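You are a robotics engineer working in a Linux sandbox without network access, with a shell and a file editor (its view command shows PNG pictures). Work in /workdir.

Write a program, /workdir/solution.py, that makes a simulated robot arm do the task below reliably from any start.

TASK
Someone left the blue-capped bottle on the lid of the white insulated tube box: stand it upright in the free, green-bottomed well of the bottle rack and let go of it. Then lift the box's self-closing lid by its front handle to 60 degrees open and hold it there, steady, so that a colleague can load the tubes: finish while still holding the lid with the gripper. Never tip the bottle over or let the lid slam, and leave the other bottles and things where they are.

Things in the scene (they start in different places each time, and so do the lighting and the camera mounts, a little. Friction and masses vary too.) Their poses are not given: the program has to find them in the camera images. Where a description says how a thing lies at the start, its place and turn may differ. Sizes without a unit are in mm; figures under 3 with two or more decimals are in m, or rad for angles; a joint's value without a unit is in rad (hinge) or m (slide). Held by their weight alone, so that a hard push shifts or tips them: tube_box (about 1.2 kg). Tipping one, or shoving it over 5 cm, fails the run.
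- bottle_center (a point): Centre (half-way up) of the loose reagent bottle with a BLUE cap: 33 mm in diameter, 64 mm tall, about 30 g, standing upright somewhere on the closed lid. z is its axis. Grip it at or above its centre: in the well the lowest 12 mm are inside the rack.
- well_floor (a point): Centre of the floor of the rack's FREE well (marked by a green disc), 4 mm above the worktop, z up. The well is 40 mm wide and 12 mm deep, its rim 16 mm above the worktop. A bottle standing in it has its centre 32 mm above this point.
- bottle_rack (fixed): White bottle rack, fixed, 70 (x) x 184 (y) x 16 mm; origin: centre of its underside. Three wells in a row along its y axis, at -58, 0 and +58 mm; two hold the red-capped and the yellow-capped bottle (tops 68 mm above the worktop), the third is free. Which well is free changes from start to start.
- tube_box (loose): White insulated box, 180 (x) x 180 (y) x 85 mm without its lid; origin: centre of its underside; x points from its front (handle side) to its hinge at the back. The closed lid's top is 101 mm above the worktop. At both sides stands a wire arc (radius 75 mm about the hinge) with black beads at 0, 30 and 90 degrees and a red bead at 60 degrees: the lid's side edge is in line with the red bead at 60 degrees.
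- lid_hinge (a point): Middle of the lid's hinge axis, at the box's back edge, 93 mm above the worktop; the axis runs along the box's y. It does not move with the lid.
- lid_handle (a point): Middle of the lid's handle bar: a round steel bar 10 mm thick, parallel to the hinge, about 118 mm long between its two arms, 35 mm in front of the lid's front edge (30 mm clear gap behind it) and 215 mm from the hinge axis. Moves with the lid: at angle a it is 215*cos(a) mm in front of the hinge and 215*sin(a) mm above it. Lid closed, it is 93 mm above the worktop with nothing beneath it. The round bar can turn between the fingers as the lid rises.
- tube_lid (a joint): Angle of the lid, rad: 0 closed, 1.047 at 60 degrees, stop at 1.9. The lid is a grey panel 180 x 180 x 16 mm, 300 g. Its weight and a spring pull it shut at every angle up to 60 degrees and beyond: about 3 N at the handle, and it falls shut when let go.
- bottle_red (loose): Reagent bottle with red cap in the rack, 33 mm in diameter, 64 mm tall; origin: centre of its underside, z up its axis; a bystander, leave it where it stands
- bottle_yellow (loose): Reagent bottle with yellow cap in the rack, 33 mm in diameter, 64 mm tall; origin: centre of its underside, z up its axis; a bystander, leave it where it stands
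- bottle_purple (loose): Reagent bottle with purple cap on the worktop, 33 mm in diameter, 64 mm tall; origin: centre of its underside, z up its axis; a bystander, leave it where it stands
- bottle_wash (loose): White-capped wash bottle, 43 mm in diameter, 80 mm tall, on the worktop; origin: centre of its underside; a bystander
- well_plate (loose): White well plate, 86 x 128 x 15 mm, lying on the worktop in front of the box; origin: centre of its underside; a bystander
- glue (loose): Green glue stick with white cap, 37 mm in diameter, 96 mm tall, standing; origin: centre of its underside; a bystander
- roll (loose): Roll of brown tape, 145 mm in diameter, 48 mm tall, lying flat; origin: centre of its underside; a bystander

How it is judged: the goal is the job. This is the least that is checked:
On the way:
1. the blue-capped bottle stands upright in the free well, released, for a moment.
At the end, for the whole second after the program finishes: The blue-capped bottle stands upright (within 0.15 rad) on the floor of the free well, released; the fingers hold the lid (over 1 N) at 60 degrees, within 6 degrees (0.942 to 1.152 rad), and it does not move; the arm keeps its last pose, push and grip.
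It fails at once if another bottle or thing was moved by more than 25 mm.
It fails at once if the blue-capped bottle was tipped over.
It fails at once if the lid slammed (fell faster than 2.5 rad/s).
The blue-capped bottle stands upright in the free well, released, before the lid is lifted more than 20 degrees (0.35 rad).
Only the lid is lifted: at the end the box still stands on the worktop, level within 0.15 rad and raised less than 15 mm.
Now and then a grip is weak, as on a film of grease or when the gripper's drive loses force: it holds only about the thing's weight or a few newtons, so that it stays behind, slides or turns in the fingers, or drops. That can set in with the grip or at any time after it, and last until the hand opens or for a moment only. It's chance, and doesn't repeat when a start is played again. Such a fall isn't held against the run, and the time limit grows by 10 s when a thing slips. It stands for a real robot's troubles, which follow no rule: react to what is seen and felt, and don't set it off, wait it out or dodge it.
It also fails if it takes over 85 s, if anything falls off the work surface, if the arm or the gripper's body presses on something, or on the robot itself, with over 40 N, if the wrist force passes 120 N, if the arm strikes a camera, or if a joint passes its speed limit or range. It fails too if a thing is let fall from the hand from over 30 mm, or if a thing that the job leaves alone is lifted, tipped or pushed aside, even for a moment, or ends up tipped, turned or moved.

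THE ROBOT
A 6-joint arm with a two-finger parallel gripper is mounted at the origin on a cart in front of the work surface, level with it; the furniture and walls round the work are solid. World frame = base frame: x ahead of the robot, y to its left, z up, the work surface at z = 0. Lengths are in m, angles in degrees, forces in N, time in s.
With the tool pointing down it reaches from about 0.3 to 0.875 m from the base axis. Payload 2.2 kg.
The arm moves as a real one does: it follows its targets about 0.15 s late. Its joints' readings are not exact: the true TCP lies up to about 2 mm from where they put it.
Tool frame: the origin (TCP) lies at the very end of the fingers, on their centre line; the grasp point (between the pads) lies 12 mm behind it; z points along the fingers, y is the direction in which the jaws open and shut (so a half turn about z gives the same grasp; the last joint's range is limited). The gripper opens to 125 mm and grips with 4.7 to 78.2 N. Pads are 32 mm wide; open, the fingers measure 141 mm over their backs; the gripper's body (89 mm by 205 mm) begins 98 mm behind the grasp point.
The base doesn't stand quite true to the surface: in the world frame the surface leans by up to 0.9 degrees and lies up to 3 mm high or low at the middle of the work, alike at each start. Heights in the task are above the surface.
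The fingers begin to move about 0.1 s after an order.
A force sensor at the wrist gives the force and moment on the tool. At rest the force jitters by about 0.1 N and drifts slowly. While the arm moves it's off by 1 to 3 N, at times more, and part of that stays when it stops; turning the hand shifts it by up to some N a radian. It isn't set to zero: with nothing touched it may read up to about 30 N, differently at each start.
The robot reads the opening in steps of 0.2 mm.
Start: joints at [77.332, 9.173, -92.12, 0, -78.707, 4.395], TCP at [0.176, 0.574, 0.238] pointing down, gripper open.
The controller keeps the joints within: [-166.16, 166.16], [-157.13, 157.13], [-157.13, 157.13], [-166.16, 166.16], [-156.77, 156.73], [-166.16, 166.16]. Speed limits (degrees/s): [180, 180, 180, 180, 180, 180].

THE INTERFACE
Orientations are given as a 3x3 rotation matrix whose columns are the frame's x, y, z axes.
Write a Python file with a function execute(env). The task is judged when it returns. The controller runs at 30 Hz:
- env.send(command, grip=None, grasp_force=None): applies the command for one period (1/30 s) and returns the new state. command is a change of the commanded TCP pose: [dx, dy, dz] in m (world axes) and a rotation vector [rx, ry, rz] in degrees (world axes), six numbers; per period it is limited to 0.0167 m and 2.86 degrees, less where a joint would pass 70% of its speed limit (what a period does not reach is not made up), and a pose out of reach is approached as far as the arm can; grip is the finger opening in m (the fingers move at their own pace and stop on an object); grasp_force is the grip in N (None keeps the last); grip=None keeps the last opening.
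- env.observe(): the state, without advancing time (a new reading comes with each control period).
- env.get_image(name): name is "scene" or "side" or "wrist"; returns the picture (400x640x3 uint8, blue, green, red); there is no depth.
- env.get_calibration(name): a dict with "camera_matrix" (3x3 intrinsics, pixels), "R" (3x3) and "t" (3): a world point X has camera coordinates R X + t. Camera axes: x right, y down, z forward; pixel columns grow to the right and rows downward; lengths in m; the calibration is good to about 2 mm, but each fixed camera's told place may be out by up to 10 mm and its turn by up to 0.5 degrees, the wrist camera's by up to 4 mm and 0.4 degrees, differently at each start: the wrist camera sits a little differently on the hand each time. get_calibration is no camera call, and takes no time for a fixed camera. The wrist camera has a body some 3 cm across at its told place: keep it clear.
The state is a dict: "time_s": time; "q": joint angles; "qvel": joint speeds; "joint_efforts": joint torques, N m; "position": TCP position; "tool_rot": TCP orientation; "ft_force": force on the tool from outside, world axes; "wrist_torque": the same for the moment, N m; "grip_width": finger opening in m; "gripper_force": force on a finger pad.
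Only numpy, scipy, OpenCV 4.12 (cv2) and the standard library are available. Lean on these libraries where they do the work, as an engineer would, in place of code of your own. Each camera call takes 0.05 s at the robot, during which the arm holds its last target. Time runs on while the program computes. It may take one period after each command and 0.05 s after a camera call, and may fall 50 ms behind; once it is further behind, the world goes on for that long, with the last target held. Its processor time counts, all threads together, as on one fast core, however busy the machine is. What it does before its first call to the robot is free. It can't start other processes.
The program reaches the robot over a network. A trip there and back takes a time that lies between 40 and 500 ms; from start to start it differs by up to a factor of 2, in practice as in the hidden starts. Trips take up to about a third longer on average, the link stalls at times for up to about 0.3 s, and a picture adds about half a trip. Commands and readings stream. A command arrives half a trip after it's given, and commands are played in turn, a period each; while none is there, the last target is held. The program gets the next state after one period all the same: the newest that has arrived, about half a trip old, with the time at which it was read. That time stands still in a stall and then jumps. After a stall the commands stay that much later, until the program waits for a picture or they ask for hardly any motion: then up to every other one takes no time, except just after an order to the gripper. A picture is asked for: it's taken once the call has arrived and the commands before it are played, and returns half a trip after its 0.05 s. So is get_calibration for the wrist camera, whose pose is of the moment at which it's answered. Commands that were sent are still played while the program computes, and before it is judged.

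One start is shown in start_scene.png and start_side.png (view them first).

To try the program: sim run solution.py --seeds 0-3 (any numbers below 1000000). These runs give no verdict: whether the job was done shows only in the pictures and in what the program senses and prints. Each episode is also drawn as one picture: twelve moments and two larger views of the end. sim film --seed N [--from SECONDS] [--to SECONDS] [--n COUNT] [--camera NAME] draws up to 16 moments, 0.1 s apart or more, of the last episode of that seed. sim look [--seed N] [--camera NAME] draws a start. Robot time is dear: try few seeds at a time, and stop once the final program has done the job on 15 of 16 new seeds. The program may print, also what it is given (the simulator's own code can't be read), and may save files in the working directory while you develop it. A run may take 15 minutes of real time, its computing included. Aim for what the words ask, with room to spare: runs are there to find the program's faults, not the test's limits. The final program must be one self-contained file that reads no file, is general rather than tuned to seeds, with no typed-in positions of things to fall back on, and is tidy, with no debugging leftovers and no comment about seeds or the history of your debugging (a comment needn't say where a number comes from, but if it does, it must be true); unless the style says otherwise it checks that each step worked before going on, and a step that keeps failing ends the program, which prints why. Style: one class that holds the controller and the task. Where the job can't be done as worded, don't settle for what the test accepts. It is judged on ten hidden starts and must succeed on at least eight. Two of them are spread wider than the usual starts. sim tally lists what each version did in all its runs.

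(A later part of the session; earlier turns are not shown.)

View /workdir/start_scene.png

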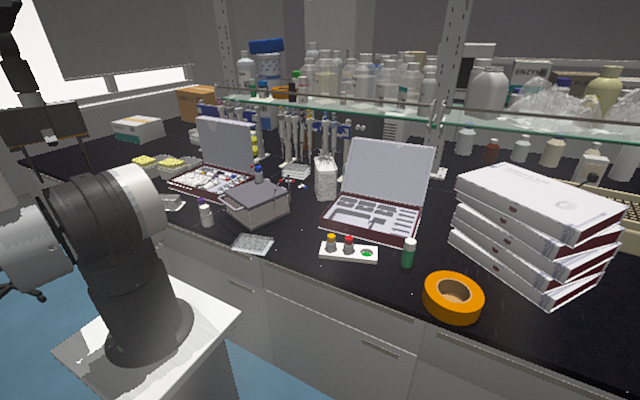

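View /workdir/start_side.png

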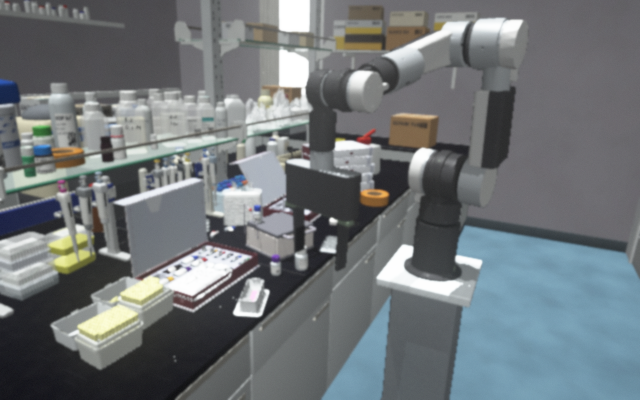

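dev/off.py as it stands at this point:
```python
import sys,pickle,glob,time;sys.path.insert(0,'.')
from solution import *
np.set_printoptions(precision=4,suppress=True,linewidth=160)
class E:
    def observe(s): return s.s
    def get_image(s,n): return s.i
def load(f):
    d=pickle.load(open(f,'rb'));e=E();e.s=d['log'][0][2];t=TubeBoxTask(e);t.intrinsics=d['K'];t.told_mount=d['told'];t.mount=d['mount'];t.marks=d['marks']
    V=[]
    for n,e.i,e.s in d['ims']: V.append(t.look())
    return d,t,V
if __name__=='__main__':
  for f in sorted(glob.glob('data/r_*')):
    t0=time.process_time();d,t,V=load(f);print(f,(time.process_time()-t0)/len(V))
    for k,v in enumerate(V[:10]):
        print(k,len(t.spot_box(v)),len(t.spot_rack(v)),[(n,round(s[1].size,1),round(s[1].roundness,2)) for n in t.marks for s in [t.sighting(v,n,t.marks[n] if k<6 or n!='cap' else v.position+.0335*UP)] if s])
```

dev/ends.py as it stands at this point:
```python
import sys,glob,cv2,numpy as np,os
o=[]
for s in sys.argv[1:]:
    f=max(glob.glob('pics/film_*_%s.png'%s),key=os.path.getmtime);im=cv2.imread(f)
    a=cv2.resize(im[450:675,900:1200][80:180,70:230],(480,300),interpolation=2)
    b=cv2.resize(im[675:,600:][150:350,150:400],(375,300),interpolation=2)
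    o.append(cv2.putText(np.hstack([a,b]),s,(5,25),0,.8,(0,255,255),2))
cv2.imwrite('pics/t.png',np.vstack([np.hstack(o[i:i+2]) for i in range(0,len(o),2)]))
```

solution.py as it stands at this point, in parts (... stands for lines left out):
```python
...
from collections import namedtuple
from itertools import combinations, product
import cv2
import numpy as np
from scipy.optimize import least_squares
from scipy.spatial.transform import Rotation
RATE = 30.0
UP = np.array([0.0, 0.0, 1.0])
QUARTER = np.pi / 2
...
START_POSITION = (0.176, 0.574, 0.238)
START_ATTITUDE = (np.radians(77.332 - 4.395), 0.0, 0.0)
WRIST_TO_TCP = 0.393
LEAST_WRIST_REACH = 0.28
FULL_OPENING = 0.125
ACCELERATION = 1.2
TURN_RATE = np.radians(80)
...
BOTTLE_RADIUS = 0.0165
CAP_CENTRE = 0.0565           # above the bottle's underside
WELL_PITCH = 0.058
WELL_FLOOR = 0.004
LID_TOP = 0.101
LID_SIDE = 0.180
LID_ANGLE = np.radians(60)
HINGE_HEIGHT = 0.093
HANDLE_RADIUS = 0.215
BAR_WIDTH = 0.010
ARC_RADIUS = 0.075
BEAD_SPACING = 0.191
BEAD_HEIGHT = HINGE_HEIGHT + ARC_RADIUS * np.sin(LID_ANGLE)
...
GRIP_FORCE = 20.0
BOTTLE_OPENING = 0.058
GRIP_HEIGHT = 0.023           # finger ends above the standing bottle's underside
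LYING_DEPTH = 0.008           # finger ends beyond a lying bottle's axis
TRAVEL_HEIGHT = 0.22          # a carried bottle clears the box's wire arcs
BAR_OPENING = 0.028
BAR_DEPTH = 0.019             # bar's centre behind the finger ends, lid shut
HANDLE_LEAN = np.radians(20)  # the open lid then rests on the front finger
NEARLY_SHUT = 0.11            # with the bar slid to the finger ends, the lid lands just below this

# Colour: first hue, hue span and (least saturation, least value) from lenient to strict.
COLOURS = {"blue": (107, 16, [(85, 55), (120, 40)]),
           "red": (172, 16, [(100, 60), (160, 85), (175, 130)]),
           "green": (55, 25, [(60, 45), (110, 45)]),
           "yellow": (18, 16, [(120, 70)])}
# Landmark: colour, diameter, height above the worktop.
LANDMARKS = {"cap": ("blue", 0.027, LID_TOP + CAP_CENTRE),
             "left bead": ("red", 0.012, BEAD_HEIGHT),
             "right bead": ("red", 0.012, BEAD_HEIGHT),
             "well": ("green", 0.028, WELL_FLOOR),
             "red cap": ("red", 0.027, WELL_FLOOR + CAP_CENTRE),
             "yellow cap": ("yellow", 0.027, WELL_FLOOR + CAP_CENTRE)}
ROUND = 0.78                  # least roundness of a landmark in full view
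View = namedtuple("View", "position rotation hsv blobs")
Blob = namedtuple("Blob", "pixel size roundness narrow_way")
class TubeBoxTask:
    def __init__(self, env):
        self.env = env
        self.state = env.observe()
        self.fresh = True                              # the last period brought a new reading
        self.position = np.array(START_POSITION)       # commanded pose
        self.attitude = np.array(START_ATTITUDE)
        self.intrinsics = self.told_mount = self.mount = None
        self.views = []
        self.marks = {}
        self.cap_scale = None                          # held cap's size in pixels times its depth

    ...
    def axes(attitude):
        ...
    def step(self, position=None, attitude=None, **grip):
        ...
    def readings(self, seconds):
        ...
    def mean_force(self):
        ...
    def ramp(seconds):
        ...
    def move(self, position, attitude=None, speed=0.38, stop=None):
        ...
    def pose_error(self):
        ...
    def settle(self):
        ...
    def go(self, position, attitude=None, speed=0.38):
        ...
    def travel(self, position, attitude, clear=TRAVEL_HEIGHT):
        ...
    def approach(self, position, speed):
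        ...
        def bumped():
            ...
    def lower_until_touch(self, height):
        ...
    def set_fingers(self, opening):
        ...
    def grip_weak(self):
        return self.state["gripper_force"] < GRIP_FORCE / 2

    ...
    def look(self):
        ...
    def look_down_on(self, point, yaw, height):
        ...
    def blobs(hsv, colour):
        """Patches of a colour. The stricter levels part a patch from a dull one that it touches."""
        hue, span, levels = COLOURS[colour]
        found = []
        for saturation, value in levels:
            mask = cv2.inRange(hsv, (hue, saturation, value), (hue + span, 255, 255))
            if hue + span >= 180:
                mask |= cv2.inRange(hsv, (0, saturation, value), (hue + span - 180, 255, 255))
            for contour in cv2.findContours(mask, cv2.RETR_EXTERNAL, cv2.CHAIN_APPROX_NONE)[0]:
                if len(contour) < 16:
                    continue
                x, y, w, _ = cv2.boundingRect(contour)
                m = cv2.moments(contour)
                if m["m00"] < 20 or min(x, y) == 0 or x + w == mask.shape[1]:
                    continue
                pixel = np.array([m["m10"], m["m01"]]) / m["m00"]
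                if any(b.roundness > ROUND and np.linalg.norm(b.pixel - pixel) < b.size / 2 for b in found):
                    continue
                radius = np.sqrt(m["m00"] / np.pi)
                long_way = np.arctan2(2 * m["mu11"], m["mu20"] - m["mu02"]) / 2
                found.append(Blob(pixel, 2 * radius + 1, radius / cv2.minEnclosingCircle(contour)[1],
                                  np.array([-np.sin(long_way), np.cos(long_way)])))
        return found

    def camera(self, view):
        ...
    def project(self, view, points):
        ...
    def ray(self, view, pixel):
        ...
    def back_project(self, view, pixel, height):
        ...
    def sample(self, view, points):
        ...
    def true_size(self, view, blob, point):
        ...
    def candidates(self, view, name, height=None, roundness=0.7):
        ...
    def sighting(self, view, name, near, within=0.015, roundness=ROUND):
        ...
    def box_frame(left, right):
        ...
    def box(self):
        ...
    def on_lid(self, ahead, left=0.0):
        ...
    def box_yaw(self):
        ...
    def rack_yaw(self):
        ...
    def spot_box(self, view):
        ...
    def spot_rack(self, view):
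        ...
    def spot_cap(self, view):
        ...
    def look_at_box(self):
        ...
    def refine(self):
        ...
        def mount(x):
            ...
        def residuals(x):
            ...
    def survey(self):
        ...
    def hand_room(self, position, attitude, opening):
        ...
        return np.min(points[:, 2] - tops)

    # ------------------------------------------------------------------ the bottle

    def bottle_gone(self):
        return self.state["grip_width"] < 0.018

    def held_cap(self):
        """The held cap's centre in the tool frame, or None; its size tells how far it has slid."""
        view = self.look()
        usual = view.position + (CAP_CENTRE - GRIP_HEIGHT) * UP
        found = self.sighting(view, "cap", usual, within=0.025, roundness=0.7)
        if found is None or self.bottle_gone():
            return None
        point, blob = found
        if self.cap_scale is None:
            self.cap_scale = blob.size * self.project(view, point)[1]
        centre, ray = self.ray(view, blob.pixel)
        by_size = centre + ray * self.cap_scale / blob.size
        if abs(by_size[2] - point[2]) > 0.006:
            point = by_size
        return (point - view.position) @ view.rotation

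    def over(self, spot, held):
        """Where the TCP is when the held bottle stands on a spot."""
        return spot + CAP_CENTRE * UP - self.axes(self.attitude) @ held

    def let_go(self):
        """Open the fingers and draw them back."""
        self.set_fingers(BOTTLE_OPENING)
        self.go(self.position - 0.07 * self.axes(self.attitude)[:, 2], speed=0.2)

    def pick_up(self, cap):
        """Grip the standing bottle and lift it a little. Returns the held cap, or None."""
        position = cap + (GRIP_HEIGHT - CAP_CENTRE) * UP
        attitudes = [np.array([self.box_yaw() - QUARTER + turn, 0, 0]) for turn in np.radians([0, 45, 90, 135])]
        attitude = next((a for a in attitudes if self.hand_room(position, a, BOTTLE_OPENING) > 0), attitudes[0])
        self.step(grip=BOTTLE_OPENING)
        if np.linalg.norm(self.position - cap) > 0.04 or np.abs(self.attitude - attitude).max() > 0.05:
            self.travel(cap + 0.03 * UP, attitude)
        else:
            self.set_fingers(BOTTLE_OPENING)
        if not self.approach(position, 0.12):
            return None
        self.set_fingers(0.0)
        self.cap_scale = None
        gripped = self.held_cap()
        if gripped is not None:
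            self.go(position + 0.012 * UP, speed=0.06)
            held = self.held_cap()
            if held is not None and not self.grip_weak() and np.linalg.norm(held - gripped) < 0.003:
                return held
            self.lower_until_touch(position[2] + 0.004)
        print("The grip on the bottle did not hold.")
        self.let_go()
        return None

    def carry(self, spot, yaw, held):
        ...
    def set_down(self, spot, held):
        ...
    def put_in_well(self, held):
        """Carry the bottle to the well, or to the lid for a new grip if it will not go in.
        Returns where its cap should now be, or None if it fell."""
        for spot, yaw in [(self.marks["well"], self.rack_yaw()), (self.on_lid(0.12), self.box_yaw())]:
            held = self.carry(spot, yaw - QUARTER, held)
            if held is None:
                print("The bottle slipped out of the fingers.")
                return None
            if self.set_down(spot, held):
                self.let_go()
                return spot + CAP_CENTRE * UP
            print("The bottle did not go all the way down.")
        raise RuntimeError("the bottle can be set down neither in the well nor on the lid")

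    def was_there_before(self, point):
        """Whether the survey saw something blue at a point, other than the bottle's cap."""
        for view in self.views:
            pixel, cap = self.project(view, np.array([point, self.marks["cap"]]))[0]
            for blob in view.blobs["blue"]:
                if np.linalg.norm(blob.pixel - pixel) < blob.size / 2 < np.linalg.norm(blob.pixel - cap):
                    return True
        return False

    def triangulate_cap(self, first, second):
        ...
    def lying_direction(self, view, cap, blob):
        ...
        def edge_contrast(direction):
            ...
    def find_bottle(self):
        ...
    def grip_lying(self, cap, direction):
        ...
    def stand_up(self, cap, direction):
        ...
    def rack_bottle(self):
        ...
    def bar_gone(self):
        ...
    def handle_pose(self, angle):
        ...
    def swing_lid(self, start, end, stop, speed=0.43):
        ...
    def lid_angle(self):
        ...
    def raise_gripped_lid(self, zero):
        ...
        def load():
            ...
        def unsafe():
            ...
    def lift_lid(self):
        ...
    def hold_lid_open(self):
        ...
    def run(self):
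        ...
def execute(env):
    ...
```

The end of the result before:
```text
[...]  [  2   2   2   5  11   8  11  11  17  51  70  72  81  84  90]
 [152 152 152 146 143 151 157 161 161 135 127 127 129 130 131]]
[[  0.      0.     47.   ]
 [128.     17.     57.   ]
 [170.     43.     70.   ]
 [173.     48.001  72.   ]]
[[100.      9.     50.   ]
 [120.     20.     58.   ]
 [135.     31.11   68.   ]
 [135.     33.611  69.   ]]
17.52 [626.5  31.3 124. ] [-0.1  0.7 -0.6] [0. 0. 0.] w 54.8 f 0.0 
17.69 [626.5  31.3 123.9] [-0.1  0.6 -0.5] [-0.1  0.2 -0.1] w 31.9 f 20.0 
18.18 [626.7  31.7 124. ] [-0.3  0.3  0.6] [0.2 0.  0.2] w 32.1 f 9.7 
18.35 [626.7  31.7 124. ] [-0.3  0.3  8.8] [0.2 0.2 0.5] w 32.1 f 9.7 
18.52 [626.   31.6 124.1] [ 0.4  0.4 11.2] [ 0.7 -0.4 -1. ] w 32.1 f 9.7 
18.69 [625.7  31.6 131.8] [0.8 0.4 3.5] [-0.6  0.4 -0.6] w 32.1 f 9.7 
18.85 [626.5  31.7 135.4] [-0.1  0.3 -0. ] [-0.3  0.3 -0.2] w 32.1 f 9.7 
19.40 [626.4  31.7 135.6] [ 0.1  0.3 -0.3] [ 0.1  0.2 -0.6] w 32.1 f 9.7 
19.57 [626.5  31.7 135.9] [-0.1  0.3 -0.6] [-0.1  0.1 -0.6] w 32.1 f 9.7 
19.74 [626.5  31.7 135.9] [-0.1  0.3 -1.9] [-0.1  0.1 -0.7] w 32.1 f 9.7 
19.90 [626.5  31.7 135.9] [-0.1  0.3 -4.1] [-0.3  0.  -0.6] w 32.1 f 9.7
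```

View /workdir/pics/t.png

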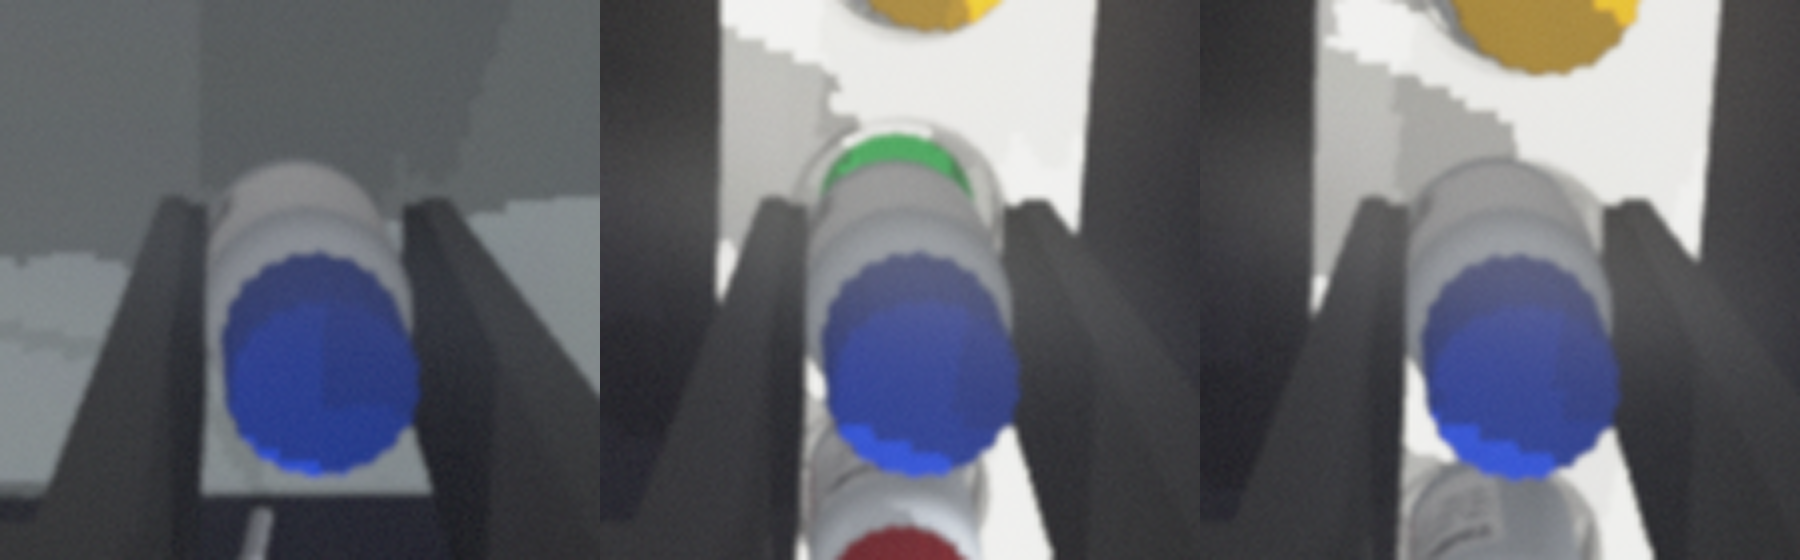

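```bash
cd /workdir; cp solution.py dev/old.py; python3 - <<'E'
s=open('solution.py').read()
def rep(a,b):
    global s
    assert a in s,a
    s=s.replace(a,b)
a=s.index("# Colour: first hue");b=s.index("# Landmark: colour")
s=s[:a]+'''# Colour: first hue, hue span, least saturation and least chroma from lenient to strict.
# Glare from the white rack lowers a colour's saturation but leaves its chroma.
COLOURS = {"blue": (107, 16, 50, (24, 45)),
           "red": (172, 16, 70, (35, 65, 105)),
           "green": (55, 25, 45, (28, 55)),
           "yellow": (18, 16, 80, (50,))}
'''+s[b:]
rep('''        hue, span, levels = COLOURS[colour]
        found = []
        for saturation, value in levels:
            mask = cv2.inRange(hsv, (hue, saturation, value), (hue + span, 255, 255))
            if hue + span >= 180:
                mask |= cv2.inRange(hsv, (0, saturation, value), (hue + span - 180, 255, 255))
''','''        hue, span, saturation, levels = COLOURS[colour]
        tinted = cv2.inRange(hsv, (hue, saturation, 0), (hue + span, 255, 255))
        if hue + span >= 180:
            tinted |= cv2.inRange(hsv, (0, saturation, 0), (hue + span - 180, 255, 255))
        chroma = cv2.multiply(hsv[..., 1], hsv[..., 2], scale=1 / 255)
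        found = []
        for level in levels:
            mask = tinted & cv2.inRange(chroma, level, 255)
''')
a=s.index("    def held_cap");b=s.index("    def over(")
s=s[:a]+'''    def held_cap(self):
        """The held cap's centre in the tool frame, or None. The bottle is taken to have slid
        only if the cap's size and its place in the picture both say so."""
        view = self.look()
        usual = view.position + (CAP_CENTRE - GRIP_HEIGHT) * UP
        found = self.sighting(view, "cap", usual, within=0.025, roundness=0.7)
        if found is None or self.bottle_gone():
            return None
        point, blob = found
        unslid = (point - view.position) @ view.rotation
        if self.as_gripped is None:
            self.as_gripped = unslid, blob.size * self.project(view, point)[1]
        gripped, scale = self.as_gripped
        centre, ray = self.ray(view, blob.pixel)
        slid = (centre + ray * scale / blob.size - view.position) @ view.rotation
        if abs(slid[2] - gripped[2]) > 0.004 and abs(slid[0] - gripped[0]) < abs(unslid[0] - gripped[0]):
            return slid
        return unslid

'''+s[b:]
rep("self.cap_scale = None                          # held cap's size in pixels times its depth","self.as_gripped = None                         # cap's place in the hand, size in pixels x depth")
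rep("self.cap_scale = None","self.as_gripped = None")
rep('< GRIP_FORCE / 2','< 0.8 * GRIP_FORCE')
open('solution.py','w').write(s)
E
cat > dev/cmp.py <<'E'
import sys;sys.path.insert(0,'dev')
import off,old,glob,numpy as np,time
import solution
for f in sorted(glob.glob('data/r_*')):
    r=[]
    for m in (old,solution):
        off.TubeBoxTask=m.TubeBoxTask;t0=time.process_time();d,t,V=off.load(f);dt=(time.process_time()-t0)/len(V)
        nv=next((k for k,i in enumerate(d['ims']) if i[2]['gripper_force']>1),len(V))
        n=sum(t.sighting(v,x,t.marks[x]) is not None for v in V[:nv] for x in t.marks)
        sp=''.join('b' if t.spot_box(v) else 'r' if t.spot_rack(v) else '-' for v in V[:nv])
        h=[];e=t.env;t.cap_scale=t.as_gripped=None
        for k,(_,e.i,e.s) in enumerate(d['ims']):
            if e.s['gripper_force']>1 and e.s['grip_width']>.02:
                c=t.held_cap();h.append(c)
            else: t.cap_scale=t.as_gripped=None
        hs=np.array(h)*1000 if h else np.zeros((1,3))
        t.views=V[:nv];m0=dict(t.marks);t.refine()
        r.append((n,sp,'x %.1f..%.1f z %.1f..%.1f'%(hs[:,0].min(),hs[:,0].max(),hs[:,2].min(),hs[:,2].max()),t.marks))
    print(f[7:-4],r[0][:3],r[1][:3],'d %.1f well %.1f'%(max(np.linalg.norm(r[0][3][k]-r[1][3][k]) for k in m0)*1000,np.linalg.norm((r[0][3]['well']-r[1][3]['well'])[:2])*1000),'%.3f'%dt)
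for f,ks in [('data/r_217683742.pkl',(8,9,10)),('data/r_218229140.pkl',(8,9,10)),('data/r_217867499.pkl',(8,9,10)),('data/r_218229007.pkl',(8,9,10))]:
    d,t,V=off.load(f);t.views=V[:6];c=t.triangulate_cap(V[ks[0]],V[ks[1]]);s=t.sighting(V[ks[2]],'cap',c,.005,.5);print(c,s[1].roundness,t.lying_direction(V[ks[2]],*s))
E
python3 dev/cmp.py
```

```text
216889874 (19, 'brrrb-', 'x -1.0..-0.6 z -33.5..-33.5') (18, 'brrrb-', 'x -0.8..-0.5 z -33.5..-33.5') d 1.5 well 0.0 0.008
216931881 (22, 'brbrrb', 'x 0.0..0.0 z 0.0..0.0') (22, 'brbrrb', 'x 0.0..0.0 z 0.0..0.0') d 2.0 well 0.0 0.008
216955533 (18, 'brrrb-', 'x -0.1..0.1 z -33.5..-33.5') (18, 'brrrb-', 'x -0.1..0.3 z -33.5..-33.5') d 0.5 well 0.1 0.008
216957712 (18, 'brrrb-', 'x -2.6..-0.6 z -33.5..-33.5') (18, 'brrrb-', 'x -2.6..-0.6 z -33.5..-33.5') d 0.3 well 0.1 0.008
216958178 (22, 'brrrbb', 'x -0.2..0.0 z -33.5..-33.5') (21, 'brrrbb', 'x -0.2..0.2 z -33.5..-33.5') d 0.2 well 0.0 0.008
217434219 (20, 'brrrb-', 'x -0.8..-0.2 z -33.5..-33.5') (20, 'brrrb-', 'x -0.6..-0.1 z -33.5..-33.5') d 0.5 well 0.1 0.008
217435221 (18, 'brrrb-', 'x -0.5..-0.3 z -33.5..-33.5') (19, 'brrrb-', 'x -0.4..-0.3 z -33.5..-33.5') d 0.8 well 0.1 0.008
217439377 (20, 'brr-bb', 'x 0.2..0.5 z -33.5..-33.5') (20, 'brr-bb', 'x 0.6..0.7 z -33.5..-33.5') d 1.3 well 0.1 0.008
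217590720 (19, 'brrrbb', 'x -0.6..-0.4 z -33.5..-33.5') (19, 'brrrbb', 'x -0.5..-0.3 z -33.5..-33.5') d 1.0 well 0.1 0.008
217591613 (17, 'brr-b-', 'x -1.2..0.2 z -33.5..-33.5') (17, 'brr-b-', 'x -1.8..0.2 z -33.5..-29.0') d 0.7 well 0.0 0.008
217592266 (18, 'brrrb-', 'x -0.2..0.0 z -33.5..-33.5') (18, 'brrrb-', 'x -0.2..0.1 z -33.5..-33.5') d 0.5 well 0.1 0.008
217592674 (20, 'brr-bb', 'x -0.6..-0.3 z -33.5..-33.5') (20, 'brr-bb', 'x -0.3..-0.1 z -33.5..-33.5') d 1.3 well 0.1 0.008
217683742 (19, 'brrrb-', 'x -1.1..1.3 z -33.5..-33.5') (18, 'brrrb-', 'x -1.0..1.3 z -33.5..-33.5') d 1.6 well 0.1 0.008
217690301 (18, 'brrrb-', 'x -0.1..-0.0 z -33.5..-33.5') (18, 'brrrb-', 'x -0.0..0.0 z -33.5..-33.5') d 0.5 well 0.1 0.008
217867499 (18, 'brrrb-', 'x -0.1..0.6 z -33.5..-33.5') (18, 'brrrb-', 'x -0.0..0.6 z -33.5..-33.5') d 0.5 well 0.1 0.009
217908188 (22, 'brrrbb', 'x -0.5..-0.4 z -33.5..-33.5') (21, 'brrrbb', 'x -0.5..-0.5 z -33.5..-33.5') d 0.4 well 0.0 0.008
218064448 (15, 'brrrbb', 'x -0.4..0.1 z -33.5..-21.6') (14, 'brrrbb', 'x -0.4..0.1 z -33.5..-21.5') d 0.4 well 0.0 0.009
218114419 (13, 'brrrb-', 'x -0.1..0.1 z -33.5..-33.5') (13, 'brrrb-', 'x -0.0..0.2 z -33.5..-33.5') d 0.6 well 0.1 0.009
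218229007 (22, 'brrrbb', 'x -0.5..-0.2 z -33.5..-33.5') (21, 'brrrbb', 'x -0.5..-0.2 z -33.5..-33.5') d 0.4 well 0.0 0.009
218229140 (18, 'brr-bb', 'x -1.0..-0.3 z -33.5..-33.5') (18, 'brr-bb', 'x -0.7..-0.2 z -33.5..-33.5') d 0.9 well 0.1 0.008
218412267 (19, 'brrrb-', 'x -0.1..0.1 z -33.5..-33.5') (19, 'brrrb-', 'x -0.0..0.1 z -33.5..-33.5') d 0.9 well 0.1 0.008
218480306 (20, 'brr-b-', 'x -1.2..-0.9 z -33.5..-33.5') (20, 'brr-b-', 'x -1.0..-0.8 z -33.5..-33.5') d 2.4 well 0.1 0.008
218567015 (19, 'brrrb-', 'x -1.1..0.3 z -33.5..-33.5') (18, 'brrrb-', 'x -1.0..0.4 z -33.5..-33.5') d 2.3 well 0.2 0.008
218794224 (21, 'brrrbb', 'x -7.3..-0.2 z -33.5..-21.9') (21, 'brrrbb', 'x -0.8..-0.2 z -33.5..-33.5') d 0.9 well 0.2 0.009
[ 0.4961 -0.3027  0.0191] 0.8072059993123365 [-0.5638 -0.8259 -0.    ]
[0.6432 0.1539 0.1244] 0.8029320943483996 [0.9523 0.3051 0.    ]
[ 0.5474 -0.296   0.0149] 0.8067632278740743 [-0.5638 -0.8259 -0.    ]
[0.6573 0.0658 0.1257] 0.8037667680824916 [0.9278 0.3731 0.    ]
```

```bash
cd /workdir; python3 - <<'E'
import sys;sys.path.insert(0,'dev')
from off import *
d,t,V=load('data/r_217591613.pkl')
for k in (6,7,8,9):
    print(d['ims'][k][2]['gripper_force'],d['ims'][k][2]['grip_width'],[(b.pixel,round(b.size,1)) for b in V[k].blobs['blue'] if b.size>40])
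b=[cv2.resize(d['ims'][k][1][190:310,280:400],None,fx=4,fy=4,interpolation=2) for k in(6,7,8,9)]
cv2.imwrite('pics/t.png',np.hstack(b))
E
```

View /workdir/pics/t.png

```text
1.7947886608817498 0.031716999999999995 [(array([337.7822, 263.9612]), np.float64(54.9))]
19.967324042736436 0.031323 [(array([338.2135, 261.614 ]), np.float64(54.3))]
19.96749518406432 0.031323 [(array([338.1816, 261.8971]), np.float64(54.0))]
19.991665225643374 0.031323 [(array([338.3099, 261.8828]), np.float64(53.6))]
```

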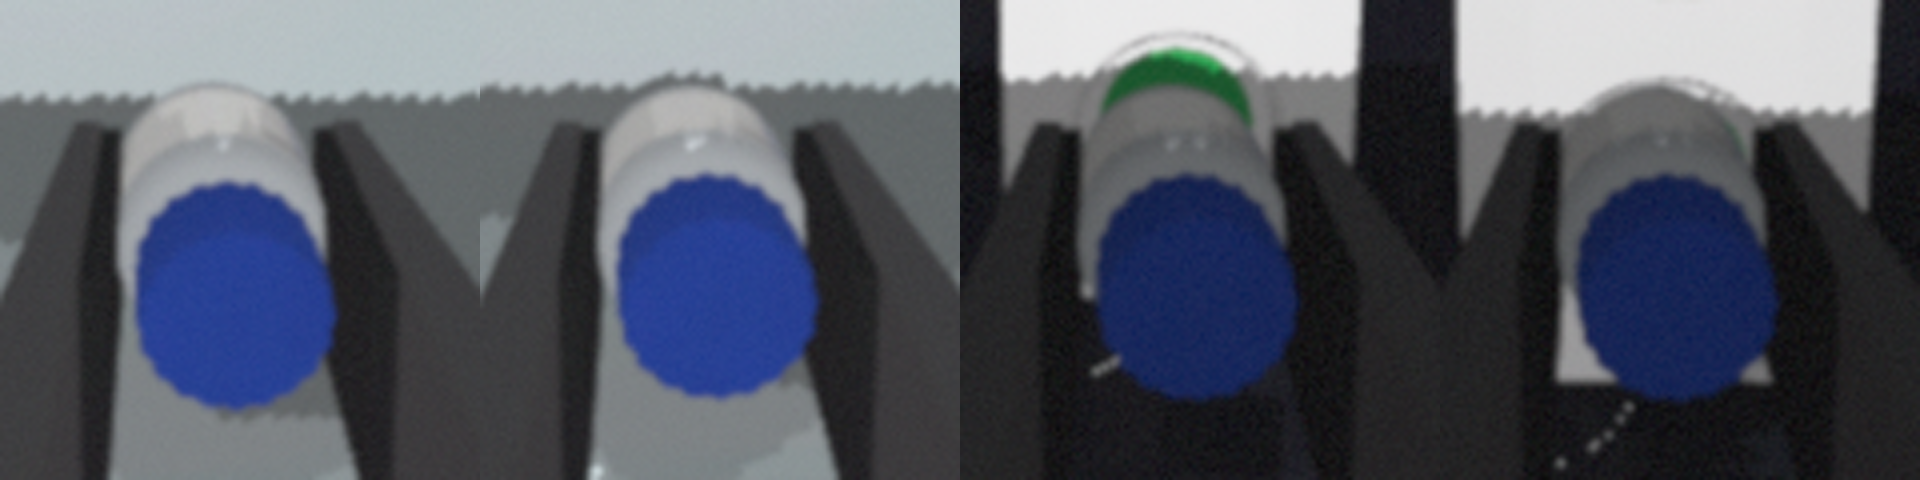

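```bash
cd /workdir; python3 - <<'E'
s=open('solution.py').read()
def rep(a,b):
    global s
    assert a in s,a
    s=s.replace(a,b)
rep("abs(slid[2] - gripped[2]) > 0.004","abs(slid[2] - gripped[2]) > 0.005")
a=s.index('        for spot, yaw in [(self.marks["well"], self.rack_yaw())');b=s.index("    def was_there_before")
s=s[:a]+'''        spot = self.marks["well"]
        held = self.carry(spot, self.rack_yaw() - QUARTER, held)
        if held is not None and not self.set_down(spot, held):
            print("The bottle did not go all the way into the well.")
            spot = self.on_lid(0.12)
            held = self.carry(spot, self.box_yaw() - QUARTER, held)
            if held is not None:
                self.set_down(spot, held)
        if held is None:
            print("The bottle slipped out of the fingers.")
            return None
        self.let_go()
        return spot + CAP_CENTRE * UP

'''+s[b:]
open('solution.py','w').write(s)
E
sim run solution.py --seeds 106,200-204 | grep -v drawn; python3 dev/ends.py 106 200 201 202 203 204
```

View /workdir/pics/t.png

```text
seed 106: ran (42.83 s)
  peaks (forces smoothed over 0.04 s; joint_speed as a share of its limit): {'wrist_N': 11.54, 'joint_speed': 0.48}
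  printed:
    The bottle stands in the well.
    Holding the lid at 59.2 degrees.
seed 200: ran (39.98 s)
  peaks (forces smoothed over 0.04 s; joint_speed as a share of its limit): {'wrist_N': 11.46, 'joint_speed': 0.49}
  printed:
    The bottle stands in the well.
    Holding the lid at 59.2 degrees.
seed 201: ran (47.33 s)
  peaks (forces smoothed over 0.04 s; joint_speed as a share of its limit): {'wrist_N': 9.45, 'joint_speed': 0.49}
  printed:
    The grip on the bottle did not hold.
    The bottle stands in the well.
    Holding the lid at 59.3 degrees.
seed 202: ran (37.48 s)
  peaks (forces smoothed over 0.04 s; joint_speed as a share of its limit): {'wrist_N': 14.72, 'joint_speed': 0.5}
  printed:
    The bottle stands in the well.
    Holding the lid at 59.2 degrees.
seed 203: ran (47.81 s)
  peaks (forces smoothed over 0.04 s; joint_speed as a share of its limit): {'wrist_N': 12.12, 'joint_speed': 0.48}
  printed:
    The grip on the bottle did not hold.
    The bottle stands in the well.
    Holding the lid at 59.2 degrees.
seed 204: ran (39.31 s)
  peaks (forces smoothed over 0.04 s; joint_speed as a share of its limit): {'wrist_N': 9.25, 'joint_speed': 0.48}
  printed:
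    The bottle stands in the well.
    Holding the lid at 59.1 degrees.
6 run
```

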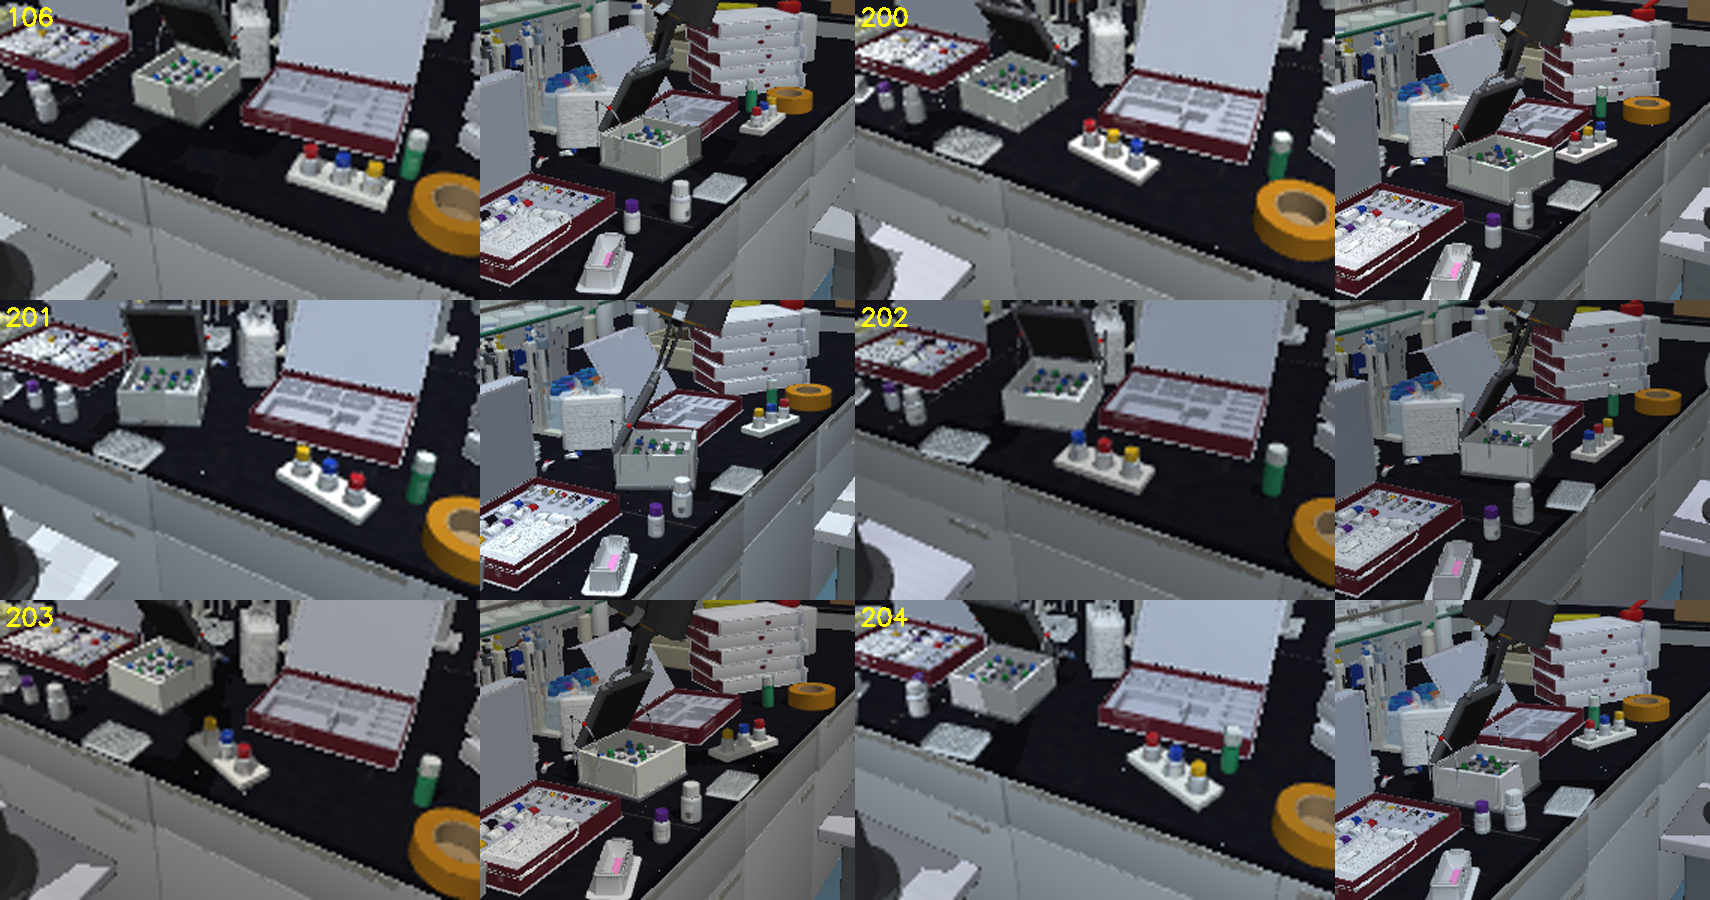

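```bash
cd /workdir; sim run solution.py --seeds 205-210 | grep -v drawn; python3 dev/ends.py 205 206 207 208 209 210
```

View /workdir/pics/t.png

```text
seed 205: ran (53.73 s)
  peaks (forces smoothed over 0.04 s; joint_speed as a share of its limit): {'wrist_N': 12.54, 'joint_speed': 0.64}
  printed:
    The grip on the bottle did not hold.
    The grip on the bottle did not hold.
    The bottle stands in the well.
    Holding the lid at 59.1 degrees.
seed 206: ran (39.26 s)
  peaks (forces smoothed over 0.04 s; joint_speed as a share of its limit): {'wrist_N': 10.65, 'joint_speed': 0.49}
  printed:
    The bottle stands in the well.
    Holding the lid at 59.1 degrees.
seed 207: ran (39.93 s)
  peaks (forces smoothed over 0.04 s; joint_speed as a share of its limit): {'wrist_N': 14.31, 'joint_speed': 0.5}
  printed:
    The bottle stands in the well.
    Holding the lid at 59.1 degrees.
seed 208: ran (39.93 s)
  peaks (forces smoothed over 0.04 s; joint_speed as a share of its limit): {'wrist_N': 10.8, 'joint_speed': 0.49}
  printed:
    The bottle stands in the well.
    Holding the lid at 59.3 degrees.
seed 209: ran (40.37 s)
  peaks (forces smoothed over 0.04 s; joint_speed as a share of its limit): {'wrist_N': 13.57, 'joint_speed': 0.62}
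  printed:
    The bottle stands in the well.
    Holding the lid at 59.7 degrees.
seed 210: ran (40.42 s)
  peaks (forces smoothed over 0.04 s; joint_speed as a share of its limit): {'wrist_N': 11.01, 'joint_speed': 0.49}
  printed:
    The bottle stands in the well.
    Holding the lid at 59.1 degrees.
6 run
```

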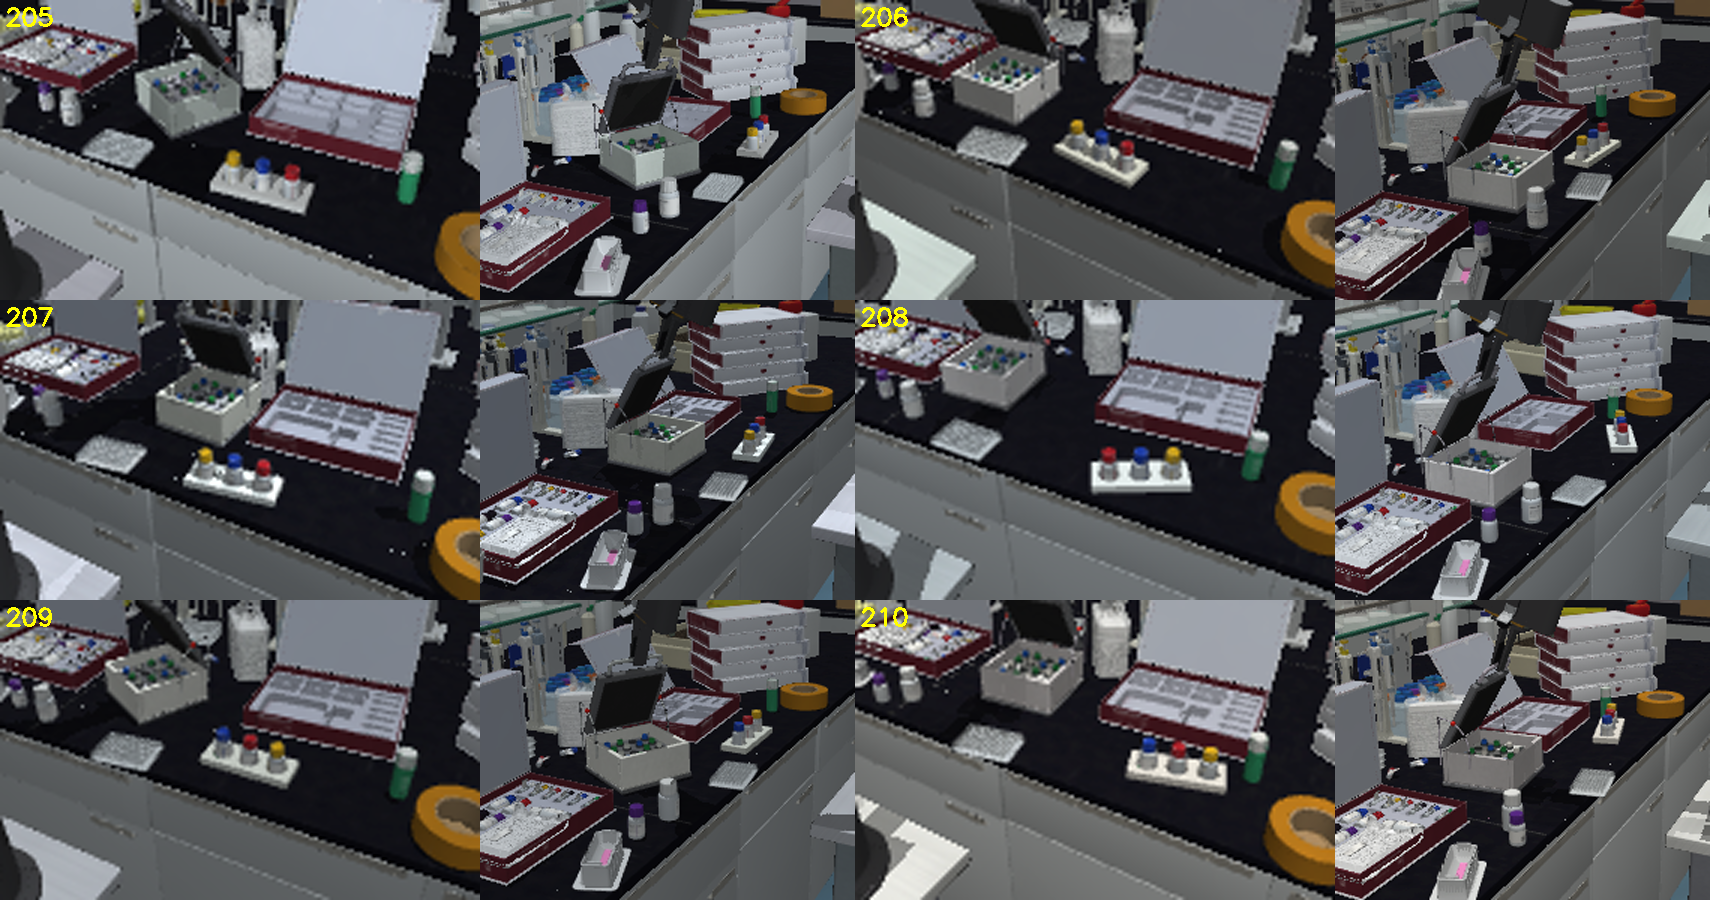

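```bash
cd /workdir; sim run solution.py --seeds 211-215 | grep -v drawn; python3 dev/ends.py 211 212 213 214 215 215; sim tally | tail -25
```

View /workdir/pics/t.png

```text
seed 211: ran (39.18 s)
  peaks (forces smoothed over 0.04 s; joint_speed as a share of its limit): {'wrist_N': 12.84, 'joint_speed': 0.49}
  printed:
    The bottle stands in the well.
    Holding the lid at 59.4 degrees.
seed 212: ran (53.53 s)
  peaks (forces smoothed over 0.04 s; joint_speed as a share of its limit): {'wrist_N': 12.28, 'joint_speed': 0.49}
  printed:
    The grip on the bottle did not hold.
    The grip on the bottle did not hold.
    The bottle stands in the well.
    Holding the lid at 59.5 degrees.
seed 213: ran (48.33 s)
  peaks (forces smoothed over 0.04 s; joint_speed as a share of its limit): {'wrist_N': 10.62, 'joint_speed': 0.49}
  printed:
    The grip on the bottle did not hold.
    The bottle stands in the well.
    Holding the lid at 59.1 degrees.
seed 214: ran (42.13 s)
  peaks (forces smoothed over 0.04 s; joint_speed as a share of its limit): {'wrist_N': 14.52, 'joint_speed': 0.49}
  printed:
    The bottle stands in the well.
    Holding the lid at 59.3 degrees.
seed 215: ran (39.35 s)
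  peaks (forces smoothed over 0.04 s; joint_speed as a share of its limit): {'wrist_N': 9.7, 'joint_speed': 0.49}
  printed:
    The bottle stands in the well.
    Holding the lid at 59.0 degrees.
5 run
versions 1-6: 17 runs
version 7, dev/run.py: 2 runs, on seeds 1,4; peak wrist force 62 N, highest fall 172 mm, largest shift of a thing to be left alone 0 mm
version 8, dev/run.py: 1 runs, on seeds 4; peak wrist force 14 N, highest fall 172 mm, largest shift of a thing to be left alone 0 mm
version 9, dev/run.py: 1 runs, on seeds 6; peak wrist force 5 N, highest fall 72 mm, largest shift of a thing to be left alone 0 mm
version 10, dev/run.py: 1 runs, on seeds 6; peak wrist force 10 N, highest fall 62 mm, largest shift of a thing to be left alone 0 mm
version 11, dev/run.py: 1 runs, on seeds 12; peak wrist force 10 N, highest fall 0 mm, largest shift of a thing to be left alone 1 mm
version 12, dev/run.py: 2 runs, on seeds 6,13; peak wrist force 11 N, highest fall 72 mm, largest shift of a thing to be left alone 1 mm
version 13, dev/run.py: 1 runs, on seeds 12; peak wrist force 28 N, highest fall 0 mm, largest shift of a thing to be left alone 1 mm
version 14, dev/run.py: 1 runs, on seeds 14; peak wrist force 10 N, highest fall 0 mm, largest shift of a thing to be left alone 1 mm
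version 15, dev/run.py: 1 runs, on seeds 15; peak wrist force 26 N, highest fall 0 mm, largest shift of a thing to be left alone 0 mm
version 16, solution.py: 10 runs, on seeds 100-109; peak wrist force 13 N, highest fall 1 mm, largest shift of a thing to be left alone 1 mm
version 17, dev/run.py: 1 runs, on seeds 106; peak wrist force 10 N, highest fall 1 mm, largest shift of a thing to be left alone 2 mm
version 18, solution.py as it stands: 17 runs, on seeds 106,200-215; peak wrist force 15 N, highest fall 0 mm, largest shift of a thing to be left alone 1 mm
```

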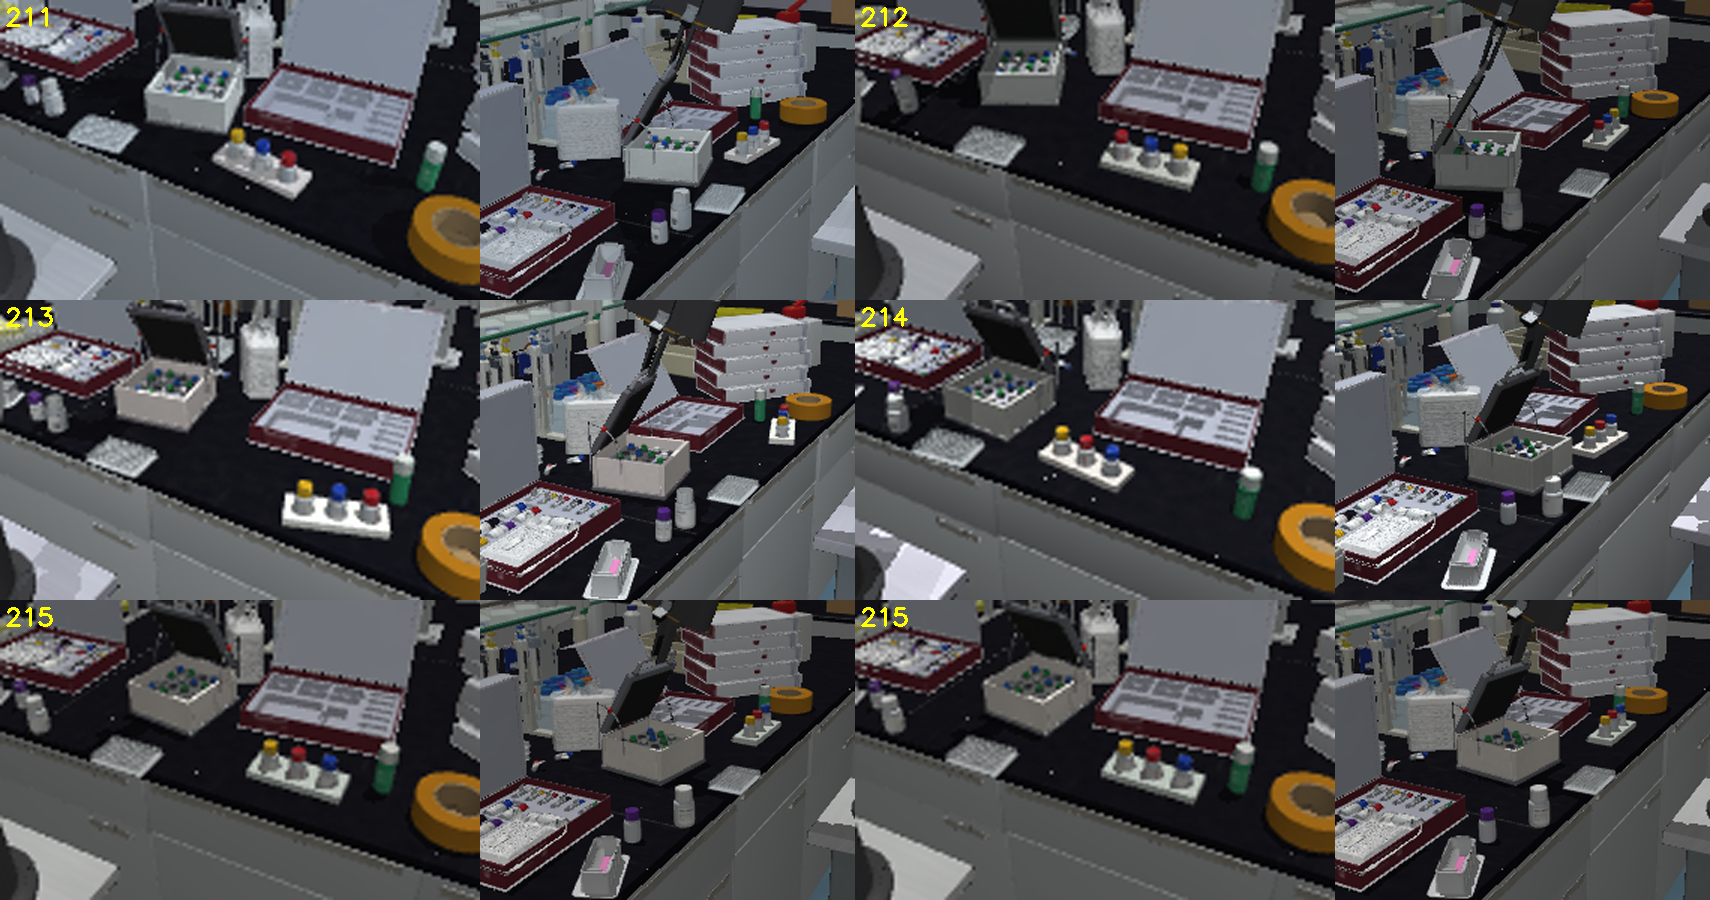

